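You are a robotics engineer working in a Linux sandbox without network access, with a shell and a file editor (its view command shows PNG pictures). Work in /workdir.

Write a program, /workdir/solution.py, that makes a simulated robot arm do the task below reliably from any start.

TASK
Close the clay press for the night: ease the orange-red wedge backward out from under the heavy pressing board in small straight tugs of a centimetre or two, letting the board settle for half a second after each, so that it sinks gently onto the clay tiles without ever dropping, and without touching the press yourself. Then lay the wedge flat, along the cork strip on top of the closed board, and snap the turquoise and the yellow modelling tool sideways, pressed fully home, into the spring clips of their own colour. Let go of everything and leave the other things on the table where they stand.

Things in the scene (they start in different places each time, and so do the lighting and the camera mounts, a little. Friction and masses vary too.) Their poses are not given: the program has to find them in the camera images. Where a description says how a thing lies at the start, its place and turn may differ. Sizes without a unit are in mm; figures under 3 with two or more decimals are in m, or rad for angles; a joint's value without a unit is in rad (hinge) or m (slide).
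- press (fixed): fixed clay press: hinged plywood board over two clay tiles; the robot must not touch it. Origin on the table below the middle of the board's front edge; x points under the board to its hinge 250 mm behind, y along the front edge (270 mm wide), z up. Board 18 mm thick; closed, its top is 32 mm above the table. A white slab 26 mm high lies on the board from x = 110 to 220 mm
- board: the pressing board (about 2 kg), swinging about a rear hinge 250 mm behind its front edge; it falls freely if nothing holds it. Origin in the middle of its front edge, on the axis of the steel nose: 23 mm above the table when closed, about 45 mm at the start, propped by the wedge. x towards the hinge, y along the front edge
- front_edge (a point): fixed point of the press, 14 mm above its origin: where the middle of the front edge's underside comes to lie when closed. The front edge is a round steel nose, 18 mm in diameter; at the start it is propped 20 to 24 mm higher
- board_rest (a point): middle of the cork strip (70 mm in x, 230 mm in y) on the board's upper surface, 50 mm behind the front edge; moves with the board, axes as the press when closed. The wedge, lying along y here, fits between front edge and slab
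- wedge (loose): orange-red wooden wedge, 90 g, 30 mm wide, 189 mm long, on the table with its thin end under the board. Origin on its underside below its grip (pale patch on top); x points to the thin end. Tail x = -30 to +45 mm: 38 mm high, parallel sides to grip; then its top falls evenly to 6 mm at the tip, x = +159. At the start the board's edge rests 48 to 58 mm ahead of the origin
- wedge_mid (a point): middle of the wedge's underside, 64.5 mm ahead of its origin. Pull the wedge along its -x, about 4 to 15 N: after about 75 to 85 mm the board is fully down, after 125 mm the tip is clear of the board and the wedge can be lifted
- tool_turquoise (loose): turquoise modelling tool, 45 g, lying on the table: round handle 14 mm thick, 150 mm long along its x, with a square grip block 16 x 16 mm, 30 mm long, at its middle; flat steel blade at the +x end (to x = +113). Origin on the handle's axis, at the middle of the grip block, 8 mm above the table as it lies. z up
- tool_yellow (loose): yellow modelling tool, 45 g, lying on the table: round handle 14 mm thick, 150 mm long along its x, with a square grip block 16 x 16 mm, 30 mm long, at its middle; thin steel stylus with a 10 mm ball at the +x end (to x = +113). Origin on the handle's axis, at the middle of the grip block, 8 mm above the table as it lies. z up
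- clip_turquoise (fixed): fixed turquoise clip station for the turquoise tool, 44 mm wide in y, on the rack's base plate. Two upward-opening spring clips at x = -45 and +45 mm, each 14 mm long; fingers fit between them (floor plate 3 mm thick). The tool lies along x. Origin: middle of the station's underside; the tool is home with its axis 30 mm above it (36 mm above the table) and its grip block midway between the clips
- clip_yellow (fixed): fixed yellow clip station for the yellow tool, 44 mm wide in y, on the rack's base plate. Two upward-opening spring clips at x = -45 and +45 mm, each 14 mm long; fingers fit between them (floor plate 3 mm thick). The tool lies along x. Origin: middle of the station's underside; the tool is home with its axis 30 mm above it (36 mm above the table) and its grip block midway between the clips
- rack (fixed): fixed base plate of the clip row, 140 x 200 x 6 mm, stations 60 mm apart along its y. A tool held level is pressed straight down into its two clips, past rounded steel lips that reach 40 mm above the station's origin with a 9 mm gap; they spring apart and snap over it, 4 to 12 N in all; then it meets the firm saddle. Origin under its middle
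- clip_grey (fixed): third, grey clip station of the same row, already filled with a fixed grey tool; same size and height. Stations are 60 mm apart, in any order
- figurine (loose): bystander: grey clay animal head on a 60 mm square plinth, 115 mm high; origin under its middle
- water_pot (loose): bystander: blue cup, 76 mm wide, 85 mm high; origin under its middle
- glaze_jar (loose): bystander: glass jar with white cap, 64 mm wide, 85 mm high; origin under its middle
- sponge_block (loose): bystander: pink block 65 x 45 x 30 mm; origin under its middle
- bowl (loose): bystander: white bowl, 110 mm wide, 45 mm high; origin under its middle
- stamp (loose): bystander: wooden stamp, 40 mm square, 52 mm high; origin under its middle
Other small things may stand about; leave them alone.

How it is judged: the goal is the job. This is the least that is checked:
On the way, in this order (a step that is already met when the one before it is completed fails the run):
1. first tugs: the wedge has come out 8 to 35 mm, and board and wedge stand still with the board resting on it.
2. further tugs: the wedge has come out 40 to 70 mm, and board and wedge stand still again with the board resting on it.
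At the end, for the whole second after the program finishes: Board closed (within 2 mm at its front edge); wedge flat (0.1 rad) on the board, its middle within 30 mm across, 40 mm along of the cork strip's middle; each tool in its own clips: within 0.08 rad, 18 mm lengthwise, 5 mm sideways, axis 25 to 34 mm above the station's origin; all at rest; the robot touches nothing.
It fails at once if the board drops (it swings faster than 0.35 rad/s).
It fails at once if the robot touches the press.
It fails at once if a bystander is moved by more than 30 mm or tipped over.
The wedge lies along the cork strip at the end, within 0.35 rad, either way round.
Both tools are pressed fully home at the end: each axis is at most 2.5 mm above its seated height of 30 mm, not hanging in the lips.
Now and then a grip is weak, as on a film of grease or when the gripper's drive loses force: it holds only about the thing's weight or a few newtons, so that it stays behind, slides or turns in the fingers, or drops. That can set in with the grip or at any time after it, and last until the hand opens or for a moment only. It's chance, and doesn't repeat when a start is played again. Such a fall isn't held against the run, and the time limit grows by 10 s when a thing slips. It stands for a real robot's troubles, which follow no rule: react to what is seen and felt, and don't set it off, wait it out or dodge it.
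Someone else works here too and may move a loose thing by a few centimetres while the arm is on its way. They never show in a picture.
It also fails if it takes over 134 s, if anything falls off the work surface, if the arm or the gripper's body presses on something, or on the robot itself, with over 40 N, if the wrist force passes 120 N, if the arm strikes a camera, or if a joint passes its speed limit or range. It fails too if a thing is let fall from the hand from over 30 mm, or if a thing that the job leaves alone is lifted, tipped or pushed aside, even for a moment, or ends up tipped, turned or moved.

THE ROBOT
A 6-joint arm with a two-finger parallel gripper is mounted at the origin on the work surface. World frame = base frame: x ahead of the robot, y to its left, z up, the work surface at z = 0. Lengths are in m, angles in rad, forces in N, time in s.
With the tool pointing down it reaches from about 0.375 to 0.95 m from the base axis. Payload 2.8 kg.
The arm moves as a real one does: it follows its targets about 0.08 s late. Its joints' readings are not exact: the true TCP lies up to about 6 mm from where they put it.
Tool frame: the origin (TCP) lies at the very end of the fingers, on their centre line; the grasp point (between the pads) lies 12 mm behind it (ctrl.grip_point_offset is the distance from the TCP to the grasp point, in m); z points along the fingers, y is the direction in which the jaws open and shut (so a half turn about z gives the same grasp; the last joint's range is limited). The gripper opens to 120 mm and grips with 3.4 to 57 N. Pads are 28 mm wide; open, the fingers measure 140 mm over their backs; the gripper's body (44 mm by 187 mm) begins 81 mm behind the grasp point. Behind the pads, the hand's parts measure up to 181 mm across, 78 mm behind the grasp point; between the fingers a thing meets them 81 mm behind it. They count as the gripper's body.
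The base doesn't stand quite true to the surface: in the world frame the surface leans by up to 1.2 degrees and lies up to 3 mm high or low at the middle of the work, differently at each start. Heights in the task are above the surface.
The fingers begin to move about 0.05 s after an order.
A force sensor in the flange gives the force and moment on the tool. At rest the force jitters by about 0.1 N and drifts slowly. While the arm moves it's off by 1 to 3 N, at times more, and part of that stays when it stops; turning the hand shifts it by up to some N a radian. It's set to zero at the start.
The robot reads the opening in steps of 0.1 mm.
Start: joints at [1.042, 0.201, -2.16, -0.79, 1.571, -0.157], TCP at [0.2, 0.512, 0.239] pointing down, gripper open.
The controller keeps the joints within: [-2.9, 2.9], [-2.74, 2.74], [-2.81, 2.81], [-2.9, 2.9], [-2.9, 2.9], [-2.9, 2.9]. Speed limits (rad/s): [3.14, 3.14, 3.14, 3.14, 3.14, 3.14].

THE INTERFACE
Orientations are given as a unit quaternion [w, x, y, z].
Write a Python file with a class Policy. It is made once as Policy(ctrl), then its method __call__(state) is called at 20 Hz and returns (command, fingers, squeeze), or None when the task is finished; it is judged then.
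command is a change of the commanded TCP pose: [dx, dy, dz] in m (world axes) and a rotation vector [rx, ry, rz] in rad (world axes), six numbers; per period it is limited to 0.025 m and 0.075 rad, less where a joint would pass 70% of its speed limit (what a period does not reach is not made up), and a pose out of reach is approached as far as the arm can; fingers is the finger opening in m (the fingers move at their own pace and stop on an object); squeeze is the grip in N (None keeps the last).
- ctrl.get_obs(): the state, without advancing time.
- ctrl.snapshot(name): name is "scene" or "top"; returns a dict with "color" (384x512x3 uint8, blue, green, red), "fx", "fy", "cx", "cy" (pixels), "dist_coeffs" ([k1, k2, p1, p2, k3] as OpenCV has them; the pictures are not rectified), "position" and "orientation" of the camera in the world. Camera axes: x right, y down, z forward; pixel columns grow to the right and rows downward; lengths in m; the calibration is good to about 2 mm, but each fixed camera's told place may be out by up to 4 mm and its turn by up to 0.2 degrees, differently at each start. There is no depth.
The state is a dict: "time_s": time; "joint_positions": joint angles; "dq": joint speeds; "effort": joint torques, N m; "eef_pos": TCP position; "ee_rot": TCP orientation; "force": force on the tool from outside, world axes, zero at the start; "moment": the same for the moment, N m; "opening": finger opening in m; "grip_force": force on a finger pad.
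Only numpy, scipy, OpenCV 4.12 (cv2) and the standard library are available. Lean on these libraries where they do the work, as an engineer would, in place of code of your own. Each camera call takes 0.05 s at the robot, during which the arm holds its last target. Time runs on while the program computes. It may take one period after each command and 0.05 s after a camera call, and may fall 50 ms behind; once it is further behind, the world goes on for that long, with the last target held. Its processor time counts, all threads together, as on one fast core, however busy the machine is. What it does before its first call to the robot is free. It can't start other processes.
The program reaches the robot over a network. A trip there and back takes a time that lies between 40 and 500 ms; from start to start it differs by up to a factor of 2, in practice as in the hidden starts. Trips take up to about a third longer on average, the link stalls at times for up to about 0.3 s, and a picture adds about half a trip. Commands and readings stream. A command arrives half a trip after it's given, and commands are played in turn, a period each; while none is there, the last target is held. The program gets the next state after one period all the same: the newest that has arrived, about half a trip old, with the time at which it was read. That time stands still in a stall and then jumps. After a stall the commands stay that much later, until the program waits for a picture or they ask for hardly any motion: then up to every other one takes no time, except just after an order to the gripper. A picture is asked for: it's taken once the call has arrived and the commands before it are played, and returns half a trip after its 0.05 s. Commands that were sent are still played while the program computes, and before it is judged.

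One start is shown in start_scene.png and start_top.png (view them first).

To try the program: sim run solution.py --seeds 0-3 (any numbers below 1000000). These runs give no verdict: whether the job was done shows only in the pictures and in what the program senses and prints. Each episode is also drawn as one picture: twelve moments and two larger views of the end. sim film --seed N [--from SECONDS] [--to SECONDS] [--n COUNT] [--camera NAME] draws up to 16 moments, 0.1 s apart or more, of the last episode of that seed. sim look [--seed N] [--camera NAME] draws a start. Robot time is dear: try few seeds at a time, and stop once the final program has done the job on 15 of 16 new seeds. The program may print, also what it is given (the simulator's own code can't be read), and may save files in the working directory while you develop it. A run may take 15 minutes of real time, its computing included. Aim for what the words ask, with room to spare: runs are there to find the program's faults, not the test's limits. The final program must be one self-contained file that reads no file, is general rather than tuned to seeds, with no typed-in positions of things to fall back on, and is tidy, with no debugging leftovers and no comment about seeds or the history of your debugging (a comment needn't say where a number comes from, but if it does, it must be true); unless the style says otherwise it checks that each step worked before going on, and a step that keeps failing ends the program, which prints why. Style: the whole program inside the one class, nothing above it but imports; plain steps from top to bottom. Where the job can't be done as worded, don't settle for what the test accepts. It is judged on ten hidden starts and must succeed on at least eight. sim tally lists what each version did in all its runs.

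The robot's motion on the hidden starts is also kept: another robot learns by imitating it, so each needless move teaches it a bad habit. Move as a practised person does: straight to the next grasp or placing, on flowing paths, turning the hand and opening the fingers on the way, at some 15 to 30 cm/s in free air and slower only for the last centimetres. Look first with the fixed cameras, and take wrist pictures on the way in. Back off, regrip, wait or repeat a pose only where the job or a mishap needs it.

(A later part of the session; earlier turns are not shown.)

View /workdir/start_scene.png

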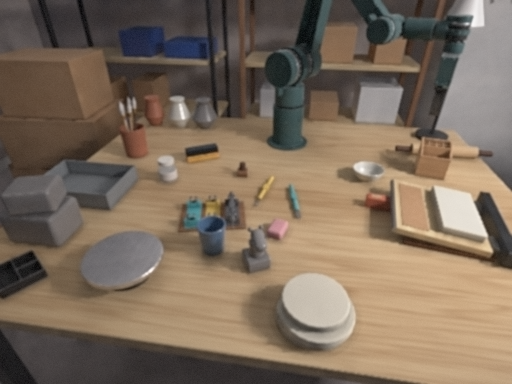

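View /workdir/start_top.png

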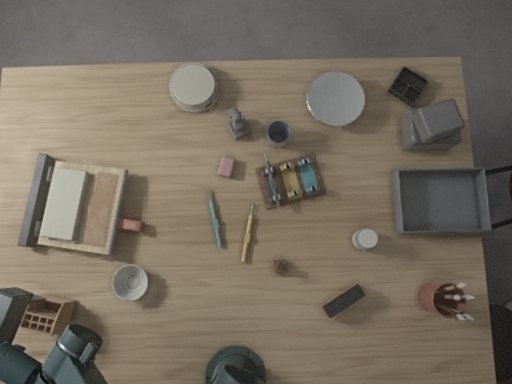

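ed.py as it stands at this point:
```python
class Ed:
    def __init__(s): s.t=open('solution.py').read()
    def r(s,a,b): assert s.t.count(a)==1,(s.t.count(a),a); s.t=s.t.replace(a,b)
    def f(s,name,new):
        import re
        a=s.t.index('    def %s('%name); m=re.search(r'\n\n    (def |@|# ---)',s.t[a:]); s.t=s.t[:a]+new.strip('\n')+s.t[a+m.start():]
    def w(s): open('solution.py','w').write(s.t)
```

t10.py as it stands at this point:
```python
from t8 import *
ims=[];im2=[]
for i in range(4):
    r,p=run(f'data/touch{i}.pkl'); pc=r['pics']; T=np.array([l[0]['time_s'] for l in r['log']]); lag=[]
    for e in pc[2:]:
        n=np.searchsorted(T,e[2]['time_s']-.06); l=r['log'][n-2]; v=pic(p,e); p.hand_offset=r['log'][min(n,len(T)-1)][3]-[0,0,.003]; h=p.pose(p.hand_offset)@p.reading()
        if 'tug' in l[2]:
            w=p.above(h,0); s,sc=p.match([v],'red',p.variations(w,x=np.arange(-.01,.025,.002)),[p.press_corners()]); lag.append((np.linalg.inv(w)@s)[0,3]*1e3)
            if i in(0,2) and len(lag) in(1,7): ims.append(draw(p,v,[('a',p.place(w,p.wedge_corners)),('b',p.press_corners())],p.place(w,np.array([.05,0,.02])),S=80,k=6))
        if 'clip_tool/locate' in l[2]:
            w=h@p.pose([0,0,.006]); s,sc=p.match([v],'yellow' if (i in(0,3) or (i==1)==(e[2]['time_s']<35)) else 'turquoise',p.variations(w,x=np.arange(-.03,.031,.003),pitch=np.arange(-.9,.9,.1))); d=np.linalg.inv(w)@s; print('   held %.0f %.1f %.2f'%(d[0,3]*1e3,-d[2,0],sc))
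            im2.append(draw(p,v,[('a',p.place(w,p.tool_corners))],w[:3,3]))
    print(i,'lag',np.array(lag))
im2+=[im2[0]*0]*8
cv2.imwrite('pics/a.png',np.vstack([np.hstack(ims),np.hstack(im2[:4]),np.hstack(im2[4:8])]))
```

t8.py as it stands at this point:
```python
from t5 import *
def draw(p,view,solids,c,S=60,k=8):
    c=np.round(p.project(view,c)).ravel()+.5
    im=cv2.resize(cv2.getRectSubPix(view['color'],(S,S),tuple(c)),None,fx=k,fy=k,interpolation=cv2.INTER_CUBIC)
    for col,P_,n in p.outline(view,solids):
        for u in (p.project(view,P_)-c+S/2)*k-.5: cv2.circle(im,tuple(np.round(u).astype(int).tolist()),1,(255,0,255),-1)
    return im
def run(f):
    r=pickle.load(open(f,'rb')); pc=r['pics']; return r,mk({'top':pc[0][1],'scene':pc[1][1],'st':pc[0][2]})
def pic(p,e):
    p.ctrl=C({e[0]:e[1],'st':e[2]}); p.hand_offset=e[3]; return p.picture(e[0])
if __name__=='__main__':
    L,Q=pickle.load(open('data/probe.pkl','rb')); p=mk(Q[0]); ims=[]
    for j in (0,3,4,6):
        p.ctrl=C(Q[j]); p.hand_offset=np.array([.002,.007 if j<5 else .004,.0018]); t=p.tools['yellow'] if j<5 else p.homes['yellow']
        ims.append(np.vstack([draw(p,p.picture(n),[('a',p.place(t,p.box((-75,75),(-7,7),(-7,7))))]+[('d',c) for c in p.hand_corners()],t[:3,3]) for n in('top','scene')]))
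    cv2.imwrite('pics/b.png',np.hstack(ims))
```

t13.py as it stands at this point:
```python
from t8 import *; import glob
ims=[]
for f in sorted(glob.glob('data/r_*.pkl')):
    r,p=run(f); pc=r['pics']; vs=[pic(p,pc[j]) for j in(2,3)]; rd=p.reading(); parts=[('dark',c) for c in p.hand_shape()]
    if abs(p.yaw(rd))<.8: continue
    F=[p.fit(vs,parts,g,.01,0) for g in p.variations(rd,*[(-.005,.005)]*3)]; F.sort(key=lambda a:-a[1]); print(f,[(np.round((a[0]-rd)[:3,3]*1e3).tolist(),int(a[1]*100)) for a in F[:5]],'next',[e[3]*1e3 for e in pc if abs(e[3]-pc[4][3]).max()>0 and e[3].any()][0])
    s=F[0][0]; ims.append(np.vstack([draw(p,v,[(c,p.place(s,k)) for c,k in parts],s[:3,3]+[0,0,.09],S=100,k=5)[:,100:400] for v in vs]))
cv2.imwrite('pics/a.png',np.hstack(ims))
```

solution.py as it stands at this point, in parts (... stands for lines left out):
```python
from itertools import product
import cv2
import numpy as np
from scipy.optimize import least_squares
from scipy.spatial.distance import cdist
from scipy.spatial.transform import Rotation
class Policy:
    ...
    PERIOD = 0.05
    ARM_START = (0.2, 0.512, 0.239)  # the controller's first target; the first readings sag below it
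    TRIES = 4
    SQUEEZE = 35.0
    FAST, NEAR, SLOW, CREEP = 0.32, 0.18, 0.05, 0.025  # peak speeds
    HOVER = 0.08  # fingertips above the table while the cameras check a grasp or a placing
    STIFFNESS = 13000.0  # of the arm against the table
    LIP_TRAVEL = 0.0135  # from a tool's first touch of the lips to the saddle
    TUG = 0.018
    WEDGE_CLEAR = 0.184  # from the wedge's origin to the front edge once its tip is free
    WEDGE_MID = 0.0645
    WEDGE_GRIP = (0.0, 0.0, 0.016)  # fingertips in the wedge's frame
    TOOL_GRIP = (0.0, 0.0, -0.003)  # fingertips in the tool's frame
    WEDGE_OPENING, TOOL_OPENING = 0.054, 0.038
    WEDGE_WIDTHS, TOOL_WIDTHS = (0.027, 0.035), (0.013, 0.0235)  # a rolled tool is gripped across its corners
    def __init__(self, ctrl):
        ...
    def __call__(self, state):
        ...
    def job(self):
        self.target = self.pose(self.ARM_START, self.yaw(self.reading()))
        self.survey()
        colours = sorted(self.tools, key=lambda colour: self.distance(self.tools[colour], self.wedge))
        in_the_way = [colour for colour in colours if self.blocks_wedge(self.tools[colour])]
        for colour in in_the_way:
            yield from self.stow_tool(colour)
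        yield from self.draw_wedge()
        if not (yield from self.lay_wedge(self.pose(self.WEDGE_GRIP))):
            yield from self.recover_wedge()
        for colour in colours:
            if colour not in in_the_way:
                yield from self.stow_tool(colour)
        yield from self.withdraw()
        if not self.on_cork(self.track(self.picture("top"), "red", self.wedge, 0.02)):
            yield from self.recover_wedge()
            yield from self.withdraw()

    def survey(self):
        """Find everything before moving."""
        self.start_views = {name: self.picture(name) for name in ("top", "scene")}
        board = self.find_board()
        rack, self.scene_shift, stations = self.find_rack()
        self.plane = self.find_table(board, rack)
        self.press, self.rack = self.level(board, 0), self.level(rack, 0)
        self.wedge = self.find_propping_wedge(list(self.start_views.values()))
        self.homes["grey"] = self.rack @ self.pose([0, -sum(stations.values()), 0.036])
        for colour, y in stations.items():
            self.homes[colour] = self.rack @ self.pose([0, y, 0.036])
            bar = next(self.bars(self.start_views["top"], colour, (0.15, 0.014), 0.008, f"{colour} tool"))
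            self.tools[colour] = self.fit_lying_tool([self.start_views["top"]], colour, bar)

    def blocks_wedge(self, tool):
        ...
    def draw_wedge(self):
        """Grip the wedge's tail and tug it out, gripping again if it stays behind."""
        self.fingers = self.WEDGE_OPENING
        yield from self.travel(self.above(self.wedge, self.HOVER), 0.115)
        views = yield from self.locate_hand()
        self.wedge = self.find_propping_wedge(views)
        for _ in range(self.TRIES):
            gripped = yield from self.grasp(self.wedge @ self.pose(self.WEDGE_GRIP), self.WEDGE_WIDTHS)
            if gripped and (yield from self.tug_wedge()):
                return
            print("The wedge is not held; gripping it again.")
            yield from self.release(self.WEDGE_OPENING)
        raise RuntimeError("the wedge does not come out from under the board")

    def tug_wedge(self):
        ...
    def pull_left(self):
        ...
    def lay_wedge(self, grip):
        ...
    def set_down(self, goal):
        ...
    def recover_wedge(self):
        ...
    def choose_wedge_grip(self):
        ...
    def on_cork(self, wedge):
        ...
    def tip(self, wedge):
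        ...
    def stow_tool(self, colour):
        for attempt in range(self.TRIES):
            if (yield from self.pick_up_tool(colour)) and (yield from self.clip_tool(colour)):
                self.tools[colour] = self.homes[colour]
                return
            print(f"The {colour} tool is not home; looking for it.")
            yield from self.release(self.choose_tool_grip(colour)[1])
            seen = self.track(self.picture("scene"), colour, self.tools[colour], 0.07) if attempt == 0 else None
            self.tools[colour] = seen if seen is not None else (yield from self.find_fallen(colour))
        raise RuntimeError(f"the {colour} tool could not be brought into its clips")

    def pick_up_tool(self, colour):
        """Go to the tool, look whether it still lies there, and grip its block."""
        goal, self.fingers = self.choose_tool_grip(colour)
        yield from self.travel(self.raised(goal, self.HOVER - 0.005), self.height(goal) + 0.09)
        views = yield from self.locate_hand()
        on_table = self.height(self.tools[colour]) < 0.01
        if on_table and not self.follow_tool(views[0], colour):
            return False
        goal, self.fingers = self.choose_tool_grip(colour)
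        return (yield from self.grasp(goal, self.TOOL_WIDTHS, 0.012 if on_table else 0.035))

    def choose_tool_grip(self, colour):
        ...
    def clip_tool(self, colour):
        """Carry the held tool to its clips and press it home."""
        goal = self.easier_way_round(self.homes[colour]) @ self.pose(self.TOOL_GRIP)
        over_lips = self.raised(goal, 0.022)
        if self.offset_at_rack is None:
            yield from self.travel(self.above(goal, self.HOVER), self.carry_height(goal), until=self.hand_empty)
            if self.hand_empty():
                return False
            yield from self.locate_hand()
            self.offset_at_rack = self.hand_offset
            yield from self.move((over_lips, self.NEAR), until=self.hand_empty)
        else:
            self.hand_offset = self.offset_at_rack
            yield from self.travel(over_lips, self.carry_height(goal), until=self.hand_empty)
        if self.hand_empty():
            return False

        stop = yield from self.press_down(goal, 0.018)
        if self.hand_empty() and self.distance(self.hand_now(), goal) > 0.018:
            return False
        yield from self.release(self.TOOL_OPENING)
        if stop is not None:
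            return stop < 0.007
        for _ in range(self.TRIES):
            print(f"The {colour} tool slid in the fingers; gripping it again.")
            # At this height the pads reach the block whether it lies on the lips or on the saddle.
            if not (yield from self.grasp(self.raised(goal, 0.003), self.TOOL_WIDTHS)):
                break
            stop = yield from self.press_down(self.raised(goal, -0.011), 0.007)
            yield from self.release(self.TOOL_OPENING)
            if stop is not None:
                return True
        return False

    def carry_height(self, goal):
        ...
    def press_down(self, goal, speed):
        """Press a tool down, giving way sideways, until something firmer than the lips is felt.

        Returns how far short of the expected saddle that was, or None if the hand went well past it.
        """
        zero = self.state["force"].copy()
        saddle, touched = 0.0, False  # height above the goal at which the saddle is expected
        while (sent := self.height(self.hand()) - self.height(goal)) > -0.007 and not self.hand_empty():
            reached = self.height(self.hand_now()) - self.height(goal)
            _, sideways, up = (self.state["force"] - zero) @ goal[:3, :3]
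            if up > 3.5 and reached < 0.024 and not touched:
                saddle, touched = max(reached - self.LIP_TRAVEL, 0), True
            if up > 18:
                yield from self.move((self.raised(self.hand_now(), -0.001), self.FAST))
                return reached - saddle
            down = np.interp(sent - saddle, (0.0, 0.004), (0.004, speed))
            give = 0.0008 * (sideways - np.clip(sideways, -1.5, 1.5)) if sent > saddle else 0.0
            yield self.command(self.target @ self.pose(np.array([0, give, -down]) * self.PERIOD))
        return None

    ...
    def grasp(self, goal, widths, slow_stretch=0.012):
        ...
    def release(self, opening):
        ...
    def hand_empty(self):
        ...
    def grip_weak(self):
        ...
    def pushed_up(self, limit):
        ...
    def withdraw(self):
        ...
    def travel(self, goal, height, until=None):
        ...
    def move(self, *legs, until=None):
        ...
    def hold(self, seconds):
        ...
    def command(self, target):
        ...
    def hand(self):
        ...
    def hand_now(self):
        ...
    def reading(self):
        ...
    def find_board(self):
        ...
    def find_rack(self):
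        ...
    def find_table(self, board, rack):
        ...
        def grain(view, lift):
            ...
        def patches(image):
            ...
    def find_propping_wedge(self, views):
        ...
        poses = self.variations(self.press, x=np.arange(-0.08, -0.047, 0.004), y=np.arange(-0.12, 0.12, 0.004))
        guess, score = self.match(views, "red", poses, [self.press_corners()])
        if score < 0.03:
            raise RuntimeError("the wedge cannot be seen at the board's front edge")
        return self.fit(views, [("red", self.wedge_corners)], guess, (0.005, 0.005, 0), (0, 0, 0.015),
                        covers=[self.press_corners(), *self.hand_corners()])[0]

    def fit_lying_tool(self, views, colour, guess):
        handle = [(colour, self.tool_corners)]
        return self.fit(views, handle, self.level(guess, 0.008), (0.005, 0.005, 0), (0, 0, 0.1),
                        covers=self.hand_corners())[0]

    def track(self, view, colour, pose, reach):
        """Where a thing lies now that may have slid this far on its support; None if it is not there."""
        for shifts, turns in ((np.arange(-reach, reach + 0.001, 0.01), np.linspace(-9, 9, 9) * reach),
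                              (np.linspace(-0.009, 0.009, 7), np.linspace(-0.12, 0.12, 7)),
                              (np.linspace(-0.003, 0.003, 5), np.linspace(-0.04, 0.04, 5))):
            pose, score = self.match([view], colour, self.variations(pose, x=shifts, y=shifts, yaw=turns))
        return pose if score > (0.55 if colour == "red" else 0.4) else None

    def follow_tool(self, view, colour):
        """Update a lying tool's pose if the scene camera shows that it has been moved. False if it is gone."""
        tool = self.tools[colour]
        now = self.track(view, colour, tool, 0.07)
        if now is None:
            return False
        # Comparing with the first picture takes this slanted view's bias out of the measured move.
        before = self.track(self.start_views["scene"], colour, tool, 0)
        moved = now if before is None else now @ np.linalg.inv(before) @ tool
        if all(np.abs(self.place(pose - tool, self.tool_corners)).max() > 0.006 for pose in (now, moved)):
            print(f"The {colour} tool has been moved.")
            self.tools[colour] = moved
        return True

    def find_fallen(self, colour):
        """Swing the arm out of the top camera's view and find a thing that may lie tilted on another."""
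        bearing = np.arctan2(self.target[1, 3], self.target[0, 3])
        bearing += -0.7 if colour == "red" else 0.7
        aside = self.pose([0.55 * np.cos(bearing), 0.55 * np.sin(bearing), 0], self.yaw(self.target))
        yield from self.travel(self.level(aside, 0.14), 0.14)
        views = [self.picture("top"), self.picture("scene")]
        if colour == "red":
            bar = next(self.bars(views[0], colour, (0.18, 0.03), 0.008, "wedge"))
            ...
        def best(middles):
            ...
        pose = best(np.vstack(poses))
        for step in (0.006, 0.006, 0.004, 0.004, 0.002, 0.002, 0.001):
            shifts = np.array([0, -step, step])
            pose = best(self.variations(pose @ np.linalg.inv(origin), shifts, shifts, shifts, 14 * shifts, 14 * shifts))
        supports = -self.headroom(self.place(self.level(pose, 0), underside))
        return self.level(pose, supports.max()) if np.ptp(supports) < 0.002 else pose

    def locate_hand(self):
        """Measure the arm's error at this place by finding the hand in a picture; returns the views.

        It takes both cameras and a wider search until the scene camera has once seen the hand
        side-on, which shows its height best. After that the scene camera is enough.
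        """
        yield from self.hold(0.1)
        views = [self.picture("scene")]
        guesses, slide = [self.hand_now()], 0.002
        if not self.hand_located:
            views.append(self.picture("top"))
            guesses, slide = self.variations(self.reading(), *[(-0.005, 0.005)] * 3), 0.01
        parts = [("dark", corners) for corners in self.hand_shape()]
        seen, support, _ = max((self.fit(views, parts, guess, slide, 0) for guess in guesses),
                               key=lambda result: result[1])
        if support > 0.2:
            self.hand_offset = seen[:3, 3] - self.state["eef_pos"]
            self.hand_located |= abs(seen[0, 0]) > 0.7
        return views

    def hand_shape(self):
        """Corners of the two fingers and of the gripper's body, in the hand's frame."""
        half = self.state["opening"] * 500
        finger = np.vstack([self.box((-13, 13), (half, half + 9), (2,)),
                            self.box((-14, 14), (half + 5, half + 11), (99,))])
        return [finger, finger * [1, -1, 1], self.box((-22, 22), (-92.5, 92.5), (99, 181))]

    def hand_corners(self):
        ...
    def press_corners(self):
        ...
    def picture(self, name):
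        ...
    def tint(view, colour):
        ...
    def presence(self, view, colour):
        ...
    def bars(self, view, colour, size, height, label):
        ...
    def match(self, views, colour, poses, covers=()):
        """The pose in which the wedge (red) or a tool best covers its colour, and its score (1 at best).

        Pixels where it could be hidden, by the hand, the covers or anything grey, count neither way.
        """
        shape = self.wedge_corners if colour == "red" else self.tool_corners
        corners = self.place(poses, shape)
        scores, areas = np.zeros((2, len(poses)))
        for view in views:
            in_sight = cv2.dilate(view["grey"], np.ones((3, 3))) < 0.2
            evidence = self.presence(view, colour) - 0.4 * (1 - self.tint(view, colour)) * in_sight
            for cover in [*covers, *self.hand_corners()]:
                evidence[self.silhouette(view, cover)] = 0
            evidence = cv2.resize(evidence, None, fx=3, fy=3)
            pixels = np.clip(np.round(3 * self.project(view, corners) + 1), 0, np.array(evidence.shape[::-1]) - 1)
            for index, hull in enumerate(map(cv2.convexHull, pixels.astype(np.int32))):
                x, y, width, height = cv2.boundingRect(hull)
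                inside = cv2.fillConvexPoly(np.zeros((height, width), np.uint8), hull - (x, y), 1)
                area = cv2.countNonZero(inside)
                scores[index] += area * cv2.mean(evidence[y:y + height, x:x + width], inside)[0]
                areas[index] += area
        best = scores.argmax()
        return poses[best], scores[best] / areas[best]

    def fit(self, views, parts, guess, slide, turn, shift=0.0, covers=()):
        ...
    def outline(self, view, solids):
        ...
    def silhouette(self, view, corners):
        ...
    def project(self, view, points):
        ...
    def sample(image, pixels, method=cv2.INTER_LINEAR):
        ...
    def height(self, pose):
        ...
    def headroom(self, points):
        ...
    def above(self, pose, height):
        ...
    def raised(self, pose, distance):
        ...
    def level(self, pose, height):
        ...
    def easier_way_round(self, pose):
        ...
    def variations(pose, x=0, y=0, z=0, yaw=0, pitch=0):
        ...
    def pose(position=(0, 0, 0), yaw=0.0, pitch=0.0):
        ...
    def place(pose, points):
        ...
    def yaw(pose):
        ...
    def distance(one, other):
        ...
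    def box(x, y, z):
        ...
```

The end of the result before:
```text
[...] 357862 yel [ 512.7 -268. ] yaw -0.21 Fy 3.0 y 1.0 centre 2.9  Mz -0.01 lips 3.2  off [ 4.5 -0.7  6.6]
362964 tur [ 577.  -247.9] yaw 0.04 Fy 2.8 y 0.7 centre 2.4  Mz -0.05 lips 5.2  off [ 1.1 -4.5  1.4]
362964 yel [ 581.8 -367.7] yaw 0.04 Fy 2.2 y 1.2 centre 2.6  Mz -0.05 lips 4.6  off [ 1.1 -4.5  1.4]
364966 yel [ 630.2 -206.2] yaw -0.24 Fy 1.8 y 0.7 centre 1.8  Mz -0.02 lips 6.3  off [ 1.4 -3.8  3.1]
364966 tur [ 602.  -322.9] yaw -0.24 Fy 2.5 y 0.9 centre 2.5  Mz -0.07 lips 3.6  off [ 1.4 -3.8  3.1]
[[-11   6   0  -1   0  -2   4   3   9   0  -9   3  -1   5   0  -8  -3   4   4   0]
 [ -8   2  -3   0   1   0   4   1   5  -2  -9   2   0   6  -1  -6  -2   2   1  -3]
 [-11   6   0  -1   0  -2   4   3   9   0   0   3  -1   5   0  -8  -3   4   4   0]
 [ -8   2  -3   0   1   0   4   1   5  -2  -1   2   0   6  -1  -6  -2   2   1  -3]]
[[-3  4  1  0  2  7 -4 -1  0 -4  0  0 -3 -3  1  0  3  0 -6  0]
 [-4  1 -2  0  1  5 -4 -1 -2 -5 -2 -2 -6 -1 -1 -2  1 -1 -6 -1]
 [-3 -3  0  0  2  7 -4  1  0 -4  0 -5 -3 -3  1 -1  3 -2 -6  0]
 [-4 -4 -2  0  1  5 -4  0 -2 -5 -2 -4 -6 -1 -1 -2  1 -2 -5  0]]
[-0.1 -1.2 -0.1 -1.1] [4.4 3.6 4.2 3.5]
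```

```bash
cd /workdir; python3 - <<'E'
from ed import *; e=Ed()
e.r('np.ones((3, 3))) < 0.2','np.ones((7, 7))) < 0.15')
e.f('follow_tool','''
    def follow_tool(self, view, colour):
        """Update a lying tool's pose if the scene camera shows that it has been moved. False if it is gone."""
        tool = self.tools[colour]
        sightings = []
        for one in (view, self.start_views["scene"]):
            seen = self.track(one, colour, tool, 0.07)
            sightings.append(None if seen is None else self.fit_lying_tool(one, colour, seen))
        now, at_start = sightings
        if now is None:
            return False
        # This slanted view is the less exact one, so it only counts if it also differs from its first picture.
        if all(np.abs(self.place(now - known, self.tool_corners)).max() > 0.006
               for known in (tool, at_start) if known is not None):
            print(f"The {colour} tool has been moved.")
            self.tools[colour] = now
        return True
''')
e.r('def fit_lying_tool(self, views,','def fit_lying_tool(self, view,'); e.r('self.fit(views, handle,','self.fit([view], handle,'); e.r('self.fit_lying_tool([self.start_views["top"]],','self.fit_lying_tool(self.start_views["top"],')
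e.r('self.rack @ self.pose([0, y, 0.036])','self.rack @ self.pose([0, y + self.CLIP_BIAS, 0.036])')
e.r('    LIP_TRAVEL','    CLIP_BIAS = 0.0025  # by the side force in pressing, the clips are this far left of where they are seen\n    LIP_TRAVEL')
e.r('''            self.offset_at_rack = self.hand_offset
            yield from self.move((over_lips, self.NEAR), until=self.hand_empty)
''','''            yield from self.move((over_lips, self.NEAR), until=self.hand_empty)
''')
e.r('''                self.tools[colour] = self.homes[colour]
''','''                self.tools[colour], self.offset_at_rack = self.homes[colour], self.hand_offset
''')
e.r('return stop < 0.007','return stop < 0.009')
e.f('locate_hand','''
    def locate_hand(self):
        """Measure the arm's error at this place by finding the hand in a picture; returns the views.

        Only a hand that is side-on to the scene camera shows its height. Until it has once been seen
        like that, it takes both cameras and a wider search.
        """
        yield from self.hold(0.1)
        views = [self.picture("scene")]
        side_on = abs(self.target[0, 0]) > 0.7
        guesses, slide = [self.hand_now()], 0.002
        if not self.hand_located:
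            views.append(self.picture("top"))
            around = (-0.005, 0.005)
            guesses, slide = self.variations(self.hand_now(), around, around, around if side_on else 0), 0.01
        parts = [("dark", corners) for corners in self.hand_shape()]
        fits = [self.fit(views, parts, guess, (slide, slide, slide * side_on), 0) for guess in guesses]
        seen, support, _ = max(fits, key=lambda result: result[1])
        if support > 0.15:
            self.hand_offset = seen[:3, 3] - self.state["eef_pos"]
            self.hand_located |= side_on
        return views
''')
e.r('''self.level(board, 0), self.level(rack, 0)
''','''self.level(board, 0), self.level(rack, 0)
        # The middle of the table is really near z = 0, so its seen height is mostly the cameras' error.
        self.hand_offset[2] = 0.7 * (self.press[2, 3] + self.rack[2, 3]) / 2 + 0.002
''')
e.r('self.track(self.picture("top"), "red", self.wedge, 0.02)','self.track(self.picture("scene"), "red", self.wedge, 0.02)')
e.r('(0.55 if colour == "red" else 0.4)','(0.5 if colour == "red" else 0.4)')
e.w()
E
python3 t10.py | grep lag; python3 - <<'E'
from t8 import *; import glob
for f in sorted(glob.glob('data/r_*.pkl')):
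    r,p=run(f); v=pic(p,[e for e in r['pics'] if e[0]=='scene'][-1]); w=p.press@p.pose([.05,0,.032],-np.pi/2)@p.pose([-.0645,0,0]); q=p.track(v,'red',w,.02); print(f[7:13],'%.2f'%p.sc[-1],p.on_cork(q),end=' | ')
E
(cat solution.py; echo "VERB=0"; cat devtail.py) > dev.py; sim run dev.py --seeds 18-21; sed -n 1,420p solution.py
```

```text
0 lag [ 24. -10.  -8. -10. -10. -10.  -8.  -8. -10.]
1 lag [ 24.  -8. -10. -10. -10.  -8. -10. -10. -10.]
2 lag [ -2.  -2.  -2.  -2.  -4.  -2. -10. -10. -10.]
3 lag []
293534 0.65 True | 304793 0.79 True | 305196 0.79 True | 305239 0.82 True | 309194 0.83 True | 310671 0.88 True | 313667 0.78 True | 318179 0.84 True | 324259 0.84 True | 324260 0.79 True | 324954 0.80 True | 325418 0.72 True | 326715 0.83 True | 331236 0.81 True | 335106 0.77 False | 340937 0.75 True | 349116 0.70 True | 357862 0.81 True | 362964 0.73 True | 364966 -0.33 False | seed 18: ran (44.62 s, 0.65 s of it while the program computed)
  peaks (forces smoothed over 0.04 s; joint_speed as a share of its limit): {'wrist_N': 47.78, 'joint_speed': 0.54}; upsets: ['tool_turquoise was moved 35 mm at 5.2 s']
  printed:
    0.9 plane [ 18.4   2.4 -11.4] wedge [-49.2  12.4   0.1] 0.001
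    4.4 offset [2.7 3.1 0.8] sup 0.27 err [ 0.1  0.3 -0.5]
    21.8 set True [-0.3  0.5 -2. ]
    24.8 offset [ 4.9  2.9 -0.1] sup 0.51 err [-0.2  0.4 -0.5]
    24.8 track turquoise [37.5  7. ] 0.83
    24.8 track turquoise [-1.4 -1.4] 0.79
    The turquoise tool has been moved.
    29.9 offset [3.9 1.6 0.4] sup 0.36 err [-0.6  1.2 -1.6]
    33.1 press True [ 0.1  0.6 -1.4]
    35.9 offset [4.3 1.3 0.1] sup 0.52 err [0.2 0.6 0.1]
    35.9 track yellow [9.9 4.3] 0.91
    35.9 track yellow [9.9 4.3] 0.87
    41.5 press True [-0.2  0.7 -1.1]
    43.2 track red [ 8.5 -0.1] 0.84
    data/r_305239.pkl {'stow_tool/clip_tool/release': 37} weak at []
seed 19: ran (46.07 s, 1.19 s of it while the program computed)
  peaks (forces smoothed over 0.04 s; joint_speed as a share of its limit): {'wrist_N': 41.94, 'joint_speed': 0.52}
  printed:
    1.0 plane [ 8.4  8.8 -0. ] wedge [-50.1  23.6  -0. ] 0.002
    4.9 offset [2.4 1.4 5.1] sup 0.33 err [-0.2  0.3 -1. ]
    23.0 set True [-0.1  0.6 -1.9]
    27.0 offset [5.  2.6 7.1] sup 0.47 err [-0.4  0.5 -1. ]
    27.0 track yellow [ 4.  -1.5] 0.73
    27.0 track yellow [ 4.  -1.5] 0.74
    31.8 offset [4.5 1.2 7.9] sup 0.39 err [-0.2  0.7 -0.5]
    35.0 press True [-0.7 -0.7 -2.8]
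    37.8 offset [ 3.5 -0.3  7.8] sup 0.44 err [-0.2 -0.3  0. ]
    37.8 track turquoise [-3. -3.] 0.84
    37.8 track turquoise [-1.  -1.5] 0.82
    42.9 press True [-3.4  0.4 -1.2]
    44.5 track red [24.5  0.1] 0.78
    data/r_324954.pkl {'stow_tool/clip_tool/release': 36} weak at [29.1]
seed 20: ran (47.23 s, 0.63 s of it while the program computed)
  peaks (forces smoothed over 0.04 s; joint_speed as a share of its limit): {'wrist_N': 49.45, 'joint_speed': 0.57}; upsets: ['tool_turquoise was moved 26 mm at 3.4 s']
  printed:
    1.0 plane [ 13.6 -15.4  -8.4] wedge [-60.9 -38.4   0.1] 0.001
    4.8 offset [ 2.4 -5.6  1.3] sup 0.22 err [-0.   0.2 -0.7]
    The wedge is not held; gripping it again.
    24.9 set True [ 0.8  1.6 -0.9]
    28.1 offset [ 1.9 -7.3  3.3] sup 0.46 err [-0.8  0.5 -1.6]
    28.1 track turquoise [-29.5  -1.4] 0.75
    28.1 track turquoise [ 0.1 -4.5] 0.80
    The turquoise tool has been moved.
    33.2 offset [ 1.6 -9.7  5.1] sup 0.38 err [-0.3  1.2 -0.7]
    35.7 press True [-1.9  0.2 -0.4]
    38.3 offset [ 1.6 -9.5  3.7] sup 0.47 err [ 0.4 -0.5  0.4]
    38.3 track yellow [1.5 0. ] 0.86
    38.3 track yellow [1.5 0. ] 0.86
    44.0 press True [-2.   0.3 -1.1]
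    45.8 track red [17.5 -2.6] 0.79
    data/r_323917.pkl {'stow_tool/clip_tool/release': 40} weak at [6.7]
seed 21: ran (43.3 s, 0.71 s of it while the program computed)
  peaks (forces smoothed over 0.04 s; joint_speed as a share of its limit): {'wrist_N': 30.03, 'joint_speed': 0.57}
  printed:
    0.7 plane [-16.   -5.6  15.2] wedge [-46.8  -9.3  -0. ] 0.002
    4.6 offset [7.9 2.9 8.9] sup 0.45 err [ 0.   0.4 -0.6]
    4.6 track yellow [ 7.5 -4.5] 0.90
    4.6 track yellow [ 7.5 -4.5] 0.89
    9.4 offset [ 7.8  1.7 10.4] sup 0.28 err [-0.6  1.  -0.7]
    11.8 press True [-0.  -2.3  0.8]
    15.7 offset [ 8.6  2.8 10.4] sup 0.40 err [-1.   0.5 -1.1]
    32.0 set True [-0.1  0.6 -1.9]
    34.4 offset [7.9 4.3 9.2] sup 0.50 err [-0.6  1.4 -1.1]
    34.4 track turquoise [ 2.9 -1.4] 0.88
    34.4 track turquoise [ 2.9 -1.4] 0.84
    40.4 press True [-0.  -2.2  0.6]
    41.9 track red [4.  1.5] 0.75
    data/r_363569.pkl {} weak at []
seed 18 drawn, picture: /workdir/pics/film_48_18.png
seed 19 drawn, picture: /workdir/pics/film_48_19.png
seed 20 drawn, picture: /workdir/pics/film_48_20.png
seed 21 drawn, picture: /workdir/pics/film_48_21.png
4 run
from itertools import product

import cv2
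import numpy as np
from scipy.optimize import least_squares
from scipy.spatial.distance import cdist
from scipy.spatial.transform import Rotation


class Policy:
    """Close the clay press, lay its wedge on the board and snap both tools into their clips.

    Poses are 4x4 matrices in the world as the cameras see it. The hand's pose has its origin at the
    fingertips, y across the jaws and z up towards the wrist. The steps are generators that yield one
    command per period.
    """

    PERIOD = 0.05
    ARM_START = (0.2, 0.512, 0.239)  # the controller's first target; the first readings sag below it
    TRIES = 4
    SQUEEZE = 35.0
    FAST, NEAR, SLOW, CREEP = 0.32, 0.18, 0.05, 0.025  # peak speeds
    HOVER = 0.08  # fingertips above the table while the cameras check a grasp or a placing
    STIFFNESS = 13000.0  # of the arm against the table
    CLIP_BIAS = 0.0025  # by the side force in pressing, the clips are this far left of where they are seen
    LIP_TRAVEL = 0.0135  # from a tool's first touch of the lips to the saddle
    TUG = 0.018
    WEDGE_CLEAR = 0.184  # from the wedge's origin to the front edge once its tip is free
    WEDGE_MID = 0.0645
    WEDGE_GRIP = (0.0, 0.0, 0.016)  # fingertips in the wedge's frame
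    TOOL_GRIP = (0.0, 0.0, -0.003)  # fingertips in the tool's frame
    WEDGE_OPENING, TOOL_OPENING = 0.054, 0.038
    WEDGE_WIDTHS, TOOL_WIDTHS = (0.027, 0.035), (0.013, 0.0235)  # a rolled tool is gripped across its corners

    def __init__(self, ctrl):
        cv2.setNumThreads(1)
        self.ctrl = ctrl
        self.state = None
        self.target = None  # commanded hand pose, in the arm's own readings
        self.fingers = None
        self.hand_offset = np.zeros(3)  # where the cameras see the hand, less where the arm reads it
        self.hand_located = False
        self.offset_at_rack = None
        self.scene_shift = 0.0  # sideways disagreement between the two cameras
        self.plane = np.zeros(3)  # the table's height is plane @ (x, y, 1)
        self.start_views = self.press = self.rack = self.wedge = None
        self.tools, self.homes = {}, {}
        self.wedge_corners = np.vstack([self.box((-30, 45), (-15, 15), (0, 38)),
                                        self.box((159,), (-15, 15), (0, 6))])
        self.tool_corners = self.box((-75, 75), (-6, 6), (-6, 6))
        self.tool_axis = self.box(range(-75, 114, 4), (0,), (0,))
        self.steps = self.job()

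    def __call__(self, state):
        self.state = state
        try:
            return next(self.steps, None)
        except RuntimeError as reason:
            print(f"Stopped: {reason}")
            return None

    # ------------------------------------------------------------------ the job

    def job(self):
        self.target = self.pose(self.ARM_START, self.yaw(self.reading()))
        self.survey()
        colours = sorted(self.tools, key=lambda colour: self.distance(self.tools[colour], self.wedge))
        in_the_way = [colour for colour in colours if self.blocks_wedge(self.tools[colour])]
        for colour in in_the_way:
            yield from self.stow_tool(colour)
        yield from self.draw_wedge()
        if not (yield from self.lay_wedge(self.pose(self.WEDGE_GRIP))):
            yield from self.recover_wedge()
        for colour in colours:
            if colour not in in_the_way:
                yield from self.stow_tool(colour)
        yield from self.withdraw()
        if not self.on_cork(self.track(self.picture("scene"), "red", self.wedge, 0.02)):
            yield from self.recover_wedge()
            yield from self.withdraw()

    def survey(self):
        """Find everything before moving."""
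        self.start_views = {name: self.picture(name) for name in ("top", "scene")}
        board = self.find_board()
        rack, self.scene_shift, stations = self.find_rack()
        self.plane = self.find_table(board, rack)
        self.press, self.rack = self.level(board, 0), self.level(rack, 0)
        # The middle of the table is really near z = 0, so its seen height is mostly the cameras' error.
        self.hand_offset[2] = 0.7 * (self.press[2, 3] + self.rack[2, 3]) / 2 + 0.002
        self.wedge = self.find_propping_wedge(list(self.start_views.values()))
        self.homes["grey"] = self.rack @ self.pose([0, -sum(stations.values()), 0.036])
        for colour, y in stations.items():
            self.homes[colour] = self.rack @ self.pose([0, y + self.CLIP_BIAS, 0.036])
            bar = next(self.bars(self.start_views["top"], colour, (0.15, 0.014), 0.008, f"{colour} tool"))
            self.tools[colour] = self.fit_lying_tool(self.start_views["top"], colour, bar)

    def blocks_wedge(self, tool):
        """Whether a tool lies in the lane along which the wedge has to come out."""
        x, y, _ = self.place(np.linalg.inv(self.wedge) @ tool, self.tool_axis).T
        return np.any((x > -self.pull_left() - 0.045) & (np.abs(y) < 0.028))

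    # ------------------------------------------------------------------ the wedge

    def draw_wedge(self):
        """Grip the wedge's tail and tug it out, gripping again if it stays behind."""
        self.fingers = self.WEDGE_OPENING
        yield from self.travel(self.above(self.wedge, self.HOVER), 0.115)
        views = yield from self.locate_hand()
        self.wedge = self.find_propping_wedge(views)
        for _ in range(self.TRIES):
            gripped = yield from self.grasp(self.wedge @ self.pose(self.WEDGE_GRIP), self.WEDGE_WIDTHS)
            if gripped and (yield from self.tug_wedge()):
                return
            print("The wedge is not held; gripping it again.")
            yield from self.release(self.WEDGE_OPENING)
        raise RuntimeError("the wedge does not come out from under the board")

    def tug_wedge(self):
        """Equal straight tugs. While the board settles, a picture shows whether the wedge came along."""
        count = max(int(np.ceil(self.pull_left() / self.TUG)), 1)
        tug = self.pull_left() / count
        lag = 0.0
        for _ in range(count):
            ease = np.clip((self.state["force"][2] - 2) / self.STIFFNESS, 0, 0.001)  # do not lean on the table
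            yield from self.move((self.hand() @ self.pose([-tug, 0, ease]), self.SLOW))
            yield from self.hold(0.35)
            poses = self.variations(self.wedge, x=np.linspace(-tug - lag, 0, 10))
            seen, _ = self.match([self.picture("scene")], "red", poses, [self.press_corners()])
            lag += tug - self.distance(seen, self.wedge)
            self.wedge = seen
            if lag > 0.008 or self.grip_weak():
                return False
        return True

    def pull_left(self):
        return self.WEDGE_CLEAR + (np.linalg.inv(self.press) @ self.wedge)[0, 3]

    def lay_wedge(self, grip):
        """Lay the wedge along the cork strip; `grip` is the hand's pose in its frame. False if it slipped."""
        rests = self.variations(self.press, x=0.05, z=0.032, yaw=(-np.pi / 2, np.pi / 2))
        goal = max(rests @ self.pose([-self.WEDGE_MID, 0, 0]) @ grip, key=lambda hand: hand[:2, 0] @ hand[:2, 3])
        start = self.hand()
        lifted = self.above(start, max(self.height(start), self.height(goal)) + 0.022)
        yield from self.move((lifted, self.NEAR))

        # A drooping tip would run under the board and lift it.
        poses = self.variations(lifted, pitch=np.arange(0, 0.5, 0.04)) @ np.linalg.inv(grip)
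        seen, _ = self.match([self.picture("scene")], "red", poses)
        if self.hand_empty():
            return False
        if self.grip_weak() or self.height(self.tip(seen)) < min(0.034, self.height(self.tip(poses[0])) - 0.015):
            yield from self.set_down(start)
            return False

        yield from self.move((self.above(goal, self.height(lifted)), self.FAST),
                             (self.raised(goal, 0.004), self.NEAR), until=self.hand_empty)
        self.wedge = goal @ np.linalg.inv(grip)
        return not self.hand_empty() and (yield from self.set_down(goal))

    def set_down(self, goal):
        """Lower the wedge until it bears, and let go. Tells whether it was still in the hand."""
        yield from self.move((self.raised(goal, 0.004), self.NEAR))
        yield from self.move((self.raised(goal, -0.0015), 0.01), until=self.pushed_up(4))
        held = not self.hand_empty()
        yield from self.release(self.WEDGE_OPENING)
        return held

    def recover_wedge(self):
        """Find the wedge after a mishap and, unless it already lies well, lay it again."""
        for _ in range(self.TRIES):
            print("The wedge has slipped; looking for it.")
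            seen = self.track(self.picture("scene"), "red", self.wedge, 0.01)
            self.wedge = seen if seen is not None else (yield from self.find_fallen("red"))
            if self.on_cork(self.wedge):
                return
            goal, self.fingers = self.choose_wedge_grip()
            if self.distance(self.hand(), goal) > 0.09:
                yield from self.travel(self.raised(goal, 0.05), 0.13)
            yield from self.release(self.fingers)
            if not (yield from self.grasp(goal, self.WEDGE_WIDTHS, 0.025)):
                yield from self.release(self.choose_wedge_grip()[1])
                continue
            depth, _, height = (np.linalg.inv(self.press) @ self.tip(self.wedge))[:3, 3]
            if depth > -0.015 and height < 0.014:
                yield from self.move((self.pose(-(depth + 0.02) * self.press[:3, 0]) @ self.hand(), self.SLOW))
            if (yield from self.lay_wedge(np.linalg.inv(self.wedge) @ goal)):
                return
        raise RuntimeError("the wedge could not be laid on the cork strip")

    def choose_wedge_grip(self):
        """A hand pose and opening that keep the fingers off the press, as near the centre of mass as may be."""
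        for z, x, opening in product((0.016, 0.030), (0.03, 0.01, -0.015), (self.WEDGE_OPENING, 0.042)):
            goal = self.easier_way_round(self.wedge @ self.pose([x, 0, z]))
            span = opening * 500 + 15
            tips = self.box((-19, 0, 19), (-span, 0, span), (-3,))
            if np.all(self.headroom(self.place(goal, tips)) > 0):
                return goal, opening
        raise RuntimeError("the wedge lies too close to the press to be gripped")

    def on_cork(self, wedge):
        if wedge is None:
            return False
        middle = np.linalg.inv(self.press) @ wedge @ self.pose([self.WEDGE_MID, 0, 0])
        placed = np.all(abs(middle[:3, 3] - [0.05, 0, 0.032]) < [0.02, 0.028, 0.012])
        return placed and abs(middle[0, 0]) < 0.2 and abs(middle[2, 0]) < 0.08

    def tip(self, wedge):
        return wedge @ self.pose([0.159, 0, 0])

    # ------------------------------------------------------------------ the tools

    def stow_tool(self, colour):
        for attempt in range(self.TRIES):
            if (yield from self.pick_up_tool(colour)) and (yield from self.clip_tool(colour)):
                self.tools[colour], self.offset_at_rack = self.homes[colour], self.hand_offset
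                return
            print(f"The {colour} tool is not home; looking for it.")
            yield from self.release(self.choose_tool_grip(colour)[1])
            seen = self.track(self.picture("scene"), colour, self.tools[colour], 0.07) if attempt == 0 else None
            self.tools[colour] = seen if seen is not None else (yield from self.find_fallen(colour))
        raise RuntimeError(f"the {colour} tool could not be brought into its clips")

    def pick_up_tool(self, colour):
        """Go to the tool, look whether it still lies there, and grip its block."""
        goal, self.fingers = self.choose_tool_grip(colour)
        yield from self.travel(self.raised(goal, self.HOVER - 0.005), self.height(goal) + 0.09)
        views = yield from self.locate_hand()
        on_table = self.height(self.tools[colour]) < 0.01
        if on_table and not self.follow_tool(views[0], colour):
            return False
        goal, self.fingers = self.choose_tool_grip(colour)
        return (yield from self.grasp(goal, self.TOOL_WIDTHS, 0.012 if on_table else 0.035))

    def choose_tool_grip(self, colour):
        """The hand pose for a tool, and an opening that keeps the fingers off the rack and the other tools."""
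        goal = self.easier_way_round(self.tools[colour]) @ self.pose(self.TOOL_GRIP)
        others = np.array([self.homes["grey"], *(tool for name, tool in self.tools.items() if name != colour)])
        axes = np.vstack(self.place(others, self.tool_axis))
        for opening in (self.TOOL_OPENING, 0.030):
            span = opening * 500 + 11
            tips = self.place(goal, self.box((-15, 0, 15), (-span, 9 - span, span - 9, span), (2,)))
            if self.headroom(tips).min() > 0 and cdist(tips[:, :2], axes[:, :2]).min() > 0.01:
                return goal, opening
        return goal, 0.025

    def clip_tool(self, colour):
        """Carry the held tool to its clips and press it home."""
        goal = self.easier_way_round(self.homes[colour]) @ self.pose(self.TOOL_GRIP)
        over_lips = self.raised(goal, 0.022)
        if self.offset_at_rack is None:
            yield from self.travel(self.above(goal, self.HOVER), self.carry_height(goal), until=self.hand_empty)
            if self.hand_empty():
                return False
            yield from self.locate_hand()
            yield from self.move((over_lips, self.NEAR), until=self.hand_empty)
        else:
            self.hand_offset = self.offset_at_rack
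            yield from self.travel(over_lips, self.carry_height(goal), until=self.hand_empty)
        if self.hand_empty():
            return False

        stop = yield from self.press_down(goal, 0.018)
        if self.hand_empty() and self.distance(self.hand_now(), goal) > 0.018:
            return False
        yield from self.release(self.TOOL_OPENING)
        if stop is not None:
            return stop < 0.009
        for _ in range(self.TRIES):
            print(f"The {colour} tool slid in the fingers; gripping it again.")
            # At this height the pads reach the block whether it lies on the lips or on the saddle.
            if not (yield from self.grasp(self.raised(goal, 0.003), self.TOOL_WIDTHS)):
                break
            stop = yield from self.press_down(self.raised(goal, -0.011), 0.007)
            yield from self.release(self.TOOL_OPENING)
            if stop is not None:
                return True
        return False

    def carry_height(self, goal):
        """Carry a tool low, unless its ends would pass something tall: the cup, the jar or the figurine."""
        top = self.start_views["top"]
        reach = self.box((-105, 140), (-30, 30), (0,))
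        swept = np.vstack([self.place(self.above(end, self.HOVER), reach) for end in (self.hand(), goal)])
        rack = self.place(self.rack, self.box((-75, 75), (-105, 105), (0, 46)))
        grey = (top["grey"] > 0.2) & ~self.silhouette(top, rack)
        bulky = cv2.morphologyEx(grey.astype(np.uint8), cv2.MORPH_OPEN, np.ones((9, 9), np.uint8))
        return 0.145 if bulky[self.silhouette(top, swept)].any() else self.HOVER

    def press_down(self, goal, speed):
        """Press a tool down, giving way sideways, until something firmer than the lips is felt.

        Returns how far short of the expected saddle that was, or None if the hand went well past it.
        """
        zero = self.state["force"].copy()
        saddle, touched = 0.0, False  # height above the goal at which the saddle is expected
        while (sent := self.height(self.hand()) - self.height(goal)) > -0.007 and not self.hand_empty():
            reached = self.height(self.hand_now()) - self.height(goal)
            _, sideways, up = (self.state["force"] - zero) @ goal[:3, :3]
            if up > 3.5 and reached < 0.024 and not touched:
                saddle, touched = max(reached - self.LIP_TRAVEL, 0), True
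            if up > 18:
                yield from self.move((self.raised(self.hand_now(), -0.001), self.FAST))
                return reached - saddle
            down = np.interp(sent - saddle, (0.0, 0.004), (0.004, speed))
            give = 0.0008 * (sideways - np.clip(sideways, -1.5, 1.5)) if sent > saddle else 0.0
            yield self.command(self.target @ self.pose(np.array([0, give, -down]) * self.PERIOD))
        return None

    # ------------------------------------------------------------------ gripping

    def grasp(self, goal, widths, slow_stretch=0.012):
        """Bring the open fingers to the goal and close them. Tells whether they stop between the widths."""
        legs = [(goal, self.SLOW)]
        away = (np.linalg.inv(goal) @ self.hand())[:3, 3]
        if away[2] > 0.03:
            legs = [(self.raised(goal, slow_stretch), self.NEAR), (goal, self.CREEP)]
            if np.hypot(*away[:2]) > 0.012:
                legs.insert(0, (self.raised(goal, 0.7 * away[2]), self.NEAR))
        if not (yield from self.move(*legs, until=self.pushed_up(10))):
            yield from self.move((self.raised(self.hand_now(), 0.001), self.FAST))
        yield from self.hold(0.1)
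        self.fingers = 0.0
        openings = []
        while len(openings) < 30 and not (len(openings) > 2 and openings[-3] < widths[1]):
            yield self.command(self.target)
            openings.append(self.state["opening"])
        return widths[0] < self.state["opening"] < widths[1]

    def release(self, opening):
        self.fingers = opening
        for _ in range(40):
            yield self.command(self.target)
            if self.state["opening"] > opening - 0.007:
                return
        raise RuntimeError("the fingers do not open")

    def hand_empty(self):
        return self.state["opening"] < 0.01

    def grip_weak(self):
        return self.hand_empty() or self.state["grip_force"] < 0.6 * self.SQUEEZE

    def pushed_up(self, limit):
        """A test for whether the upward force on the hand has grown by this much from now."""
        zero = self.state["force"][2]
        return lambda: self.state["force"][2] - zero > limit

    # ------------------------------------------------------------------ moving

    def withdraw(self):
        yield from self.move((self.above(self.hand(), 0.1), self.FAST))

    def travel(self, goal, height, until=None):
        """Up to a height above the table, across, and down to the goal, in one flowing path."""
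        legs = [(self.above(goal, height), self.FAST), (goal, self.FAST)]
        if self.height(self.hand()) < height:
            legs.insert(0, (self.above(self.hand(), height), self.FAST))
        yield from self.move(*legs, until=until)

    def move(self, *legs, until=None):
        """Run through (pose, peak speed) legs, each starting while the one before it slows down.

        Returns False if `until` came true on the way.
        """
        origin = previous = self.hand()
        plan, end, last = [], 0.0, 0.0
        for pose, speed in legs:
            shift = pose[:3, 3] - previous[:3, 3]
            turn = Rotation.from_matrix(pose[:3, :3] @ previous[:3, :3].T).as_rotvec()
            length = np.linalg.norm(shift)
            duration = max(1.5 * length / speed, np.sqrt(4 * length), np.linalg.norm(turn) / 0.9, self.PERIOD)
            begin = end - 0.5 * min(last, duration)
            plan.append((begin, duration, shift, turn))
            previous, end, last = pose, begin + duration, duration
        for time in np.arange(self.PERIOD, end + self.PERIOD, self.PERIOD):
            if until and until():
                return False
            pose = self.pose(-self.hand_offset) @ origin
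            for begin, duration, shift, turn in plan:
                phase = np.clip((time - begin) / duration, 0, 1)
                share = phase ** 2 * (3 - 2 * phase)
                pose[:3, 3] += share * shift
                pose[:3, :3] = Rotation.from_rotvec(share * turn).as_matrix() @ pose[:3, :3]
            yield self.command(pose)
        return True

    def hold(self, seconds):
        for _ in range(round(seconds / self.PERIOD)):
            yield self.command(self.target)

    def command(self, target):
        turn = Rotation.from_matrix(target[:3, :3] @ self.target[:3, :3].T).as_rotvec()
        change = np.r_[target[:3, 3] - self.target[:3, 3], turn]
        self.target = target
        return change, self.fingers, self.SQUEEZE

    def hand(self):
        """The commanded hand pose, as the cameras would see it."""
        return self.pose(self.hand_offset) @ self.target

    def hand_now(self):
        """The measured hand pose, as the cameras would see it."""
        return self.pose(self.hand_offset) @ self.reading()

    def reading(self):
        """The hand pose that the arm reads."""
        pose = self.pose(self.state["eef_pos"])
        pose[:3, :3] = Rotation.from_quat(self.state["ee_rot"], scalar_first=True).as_matrix() * [1, -1, -1]
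        return pose

    # ------------------------------------------------------------------ finding things

    def find_board(self):
        """The propped board's pose, from its white slab and the cork strip beside it."""
        views = list(self.start_views.values())
        cork = [("cork", self.box((15, 85), (-115, 115), (9, 9.5)))]
        for slab in self.bars(self.start_views["top"], "white", (0.22, 0.11), 0.065, "press"):
            slabs = self.variations(slab, z=(-0.008, 0.008), yaw=(-np.pi / 2, np.pi / 2))
            fits = [self.fit(views, cork, guess, 0.01, (0.015, 0.015, 0.1), shift=0.01)
```

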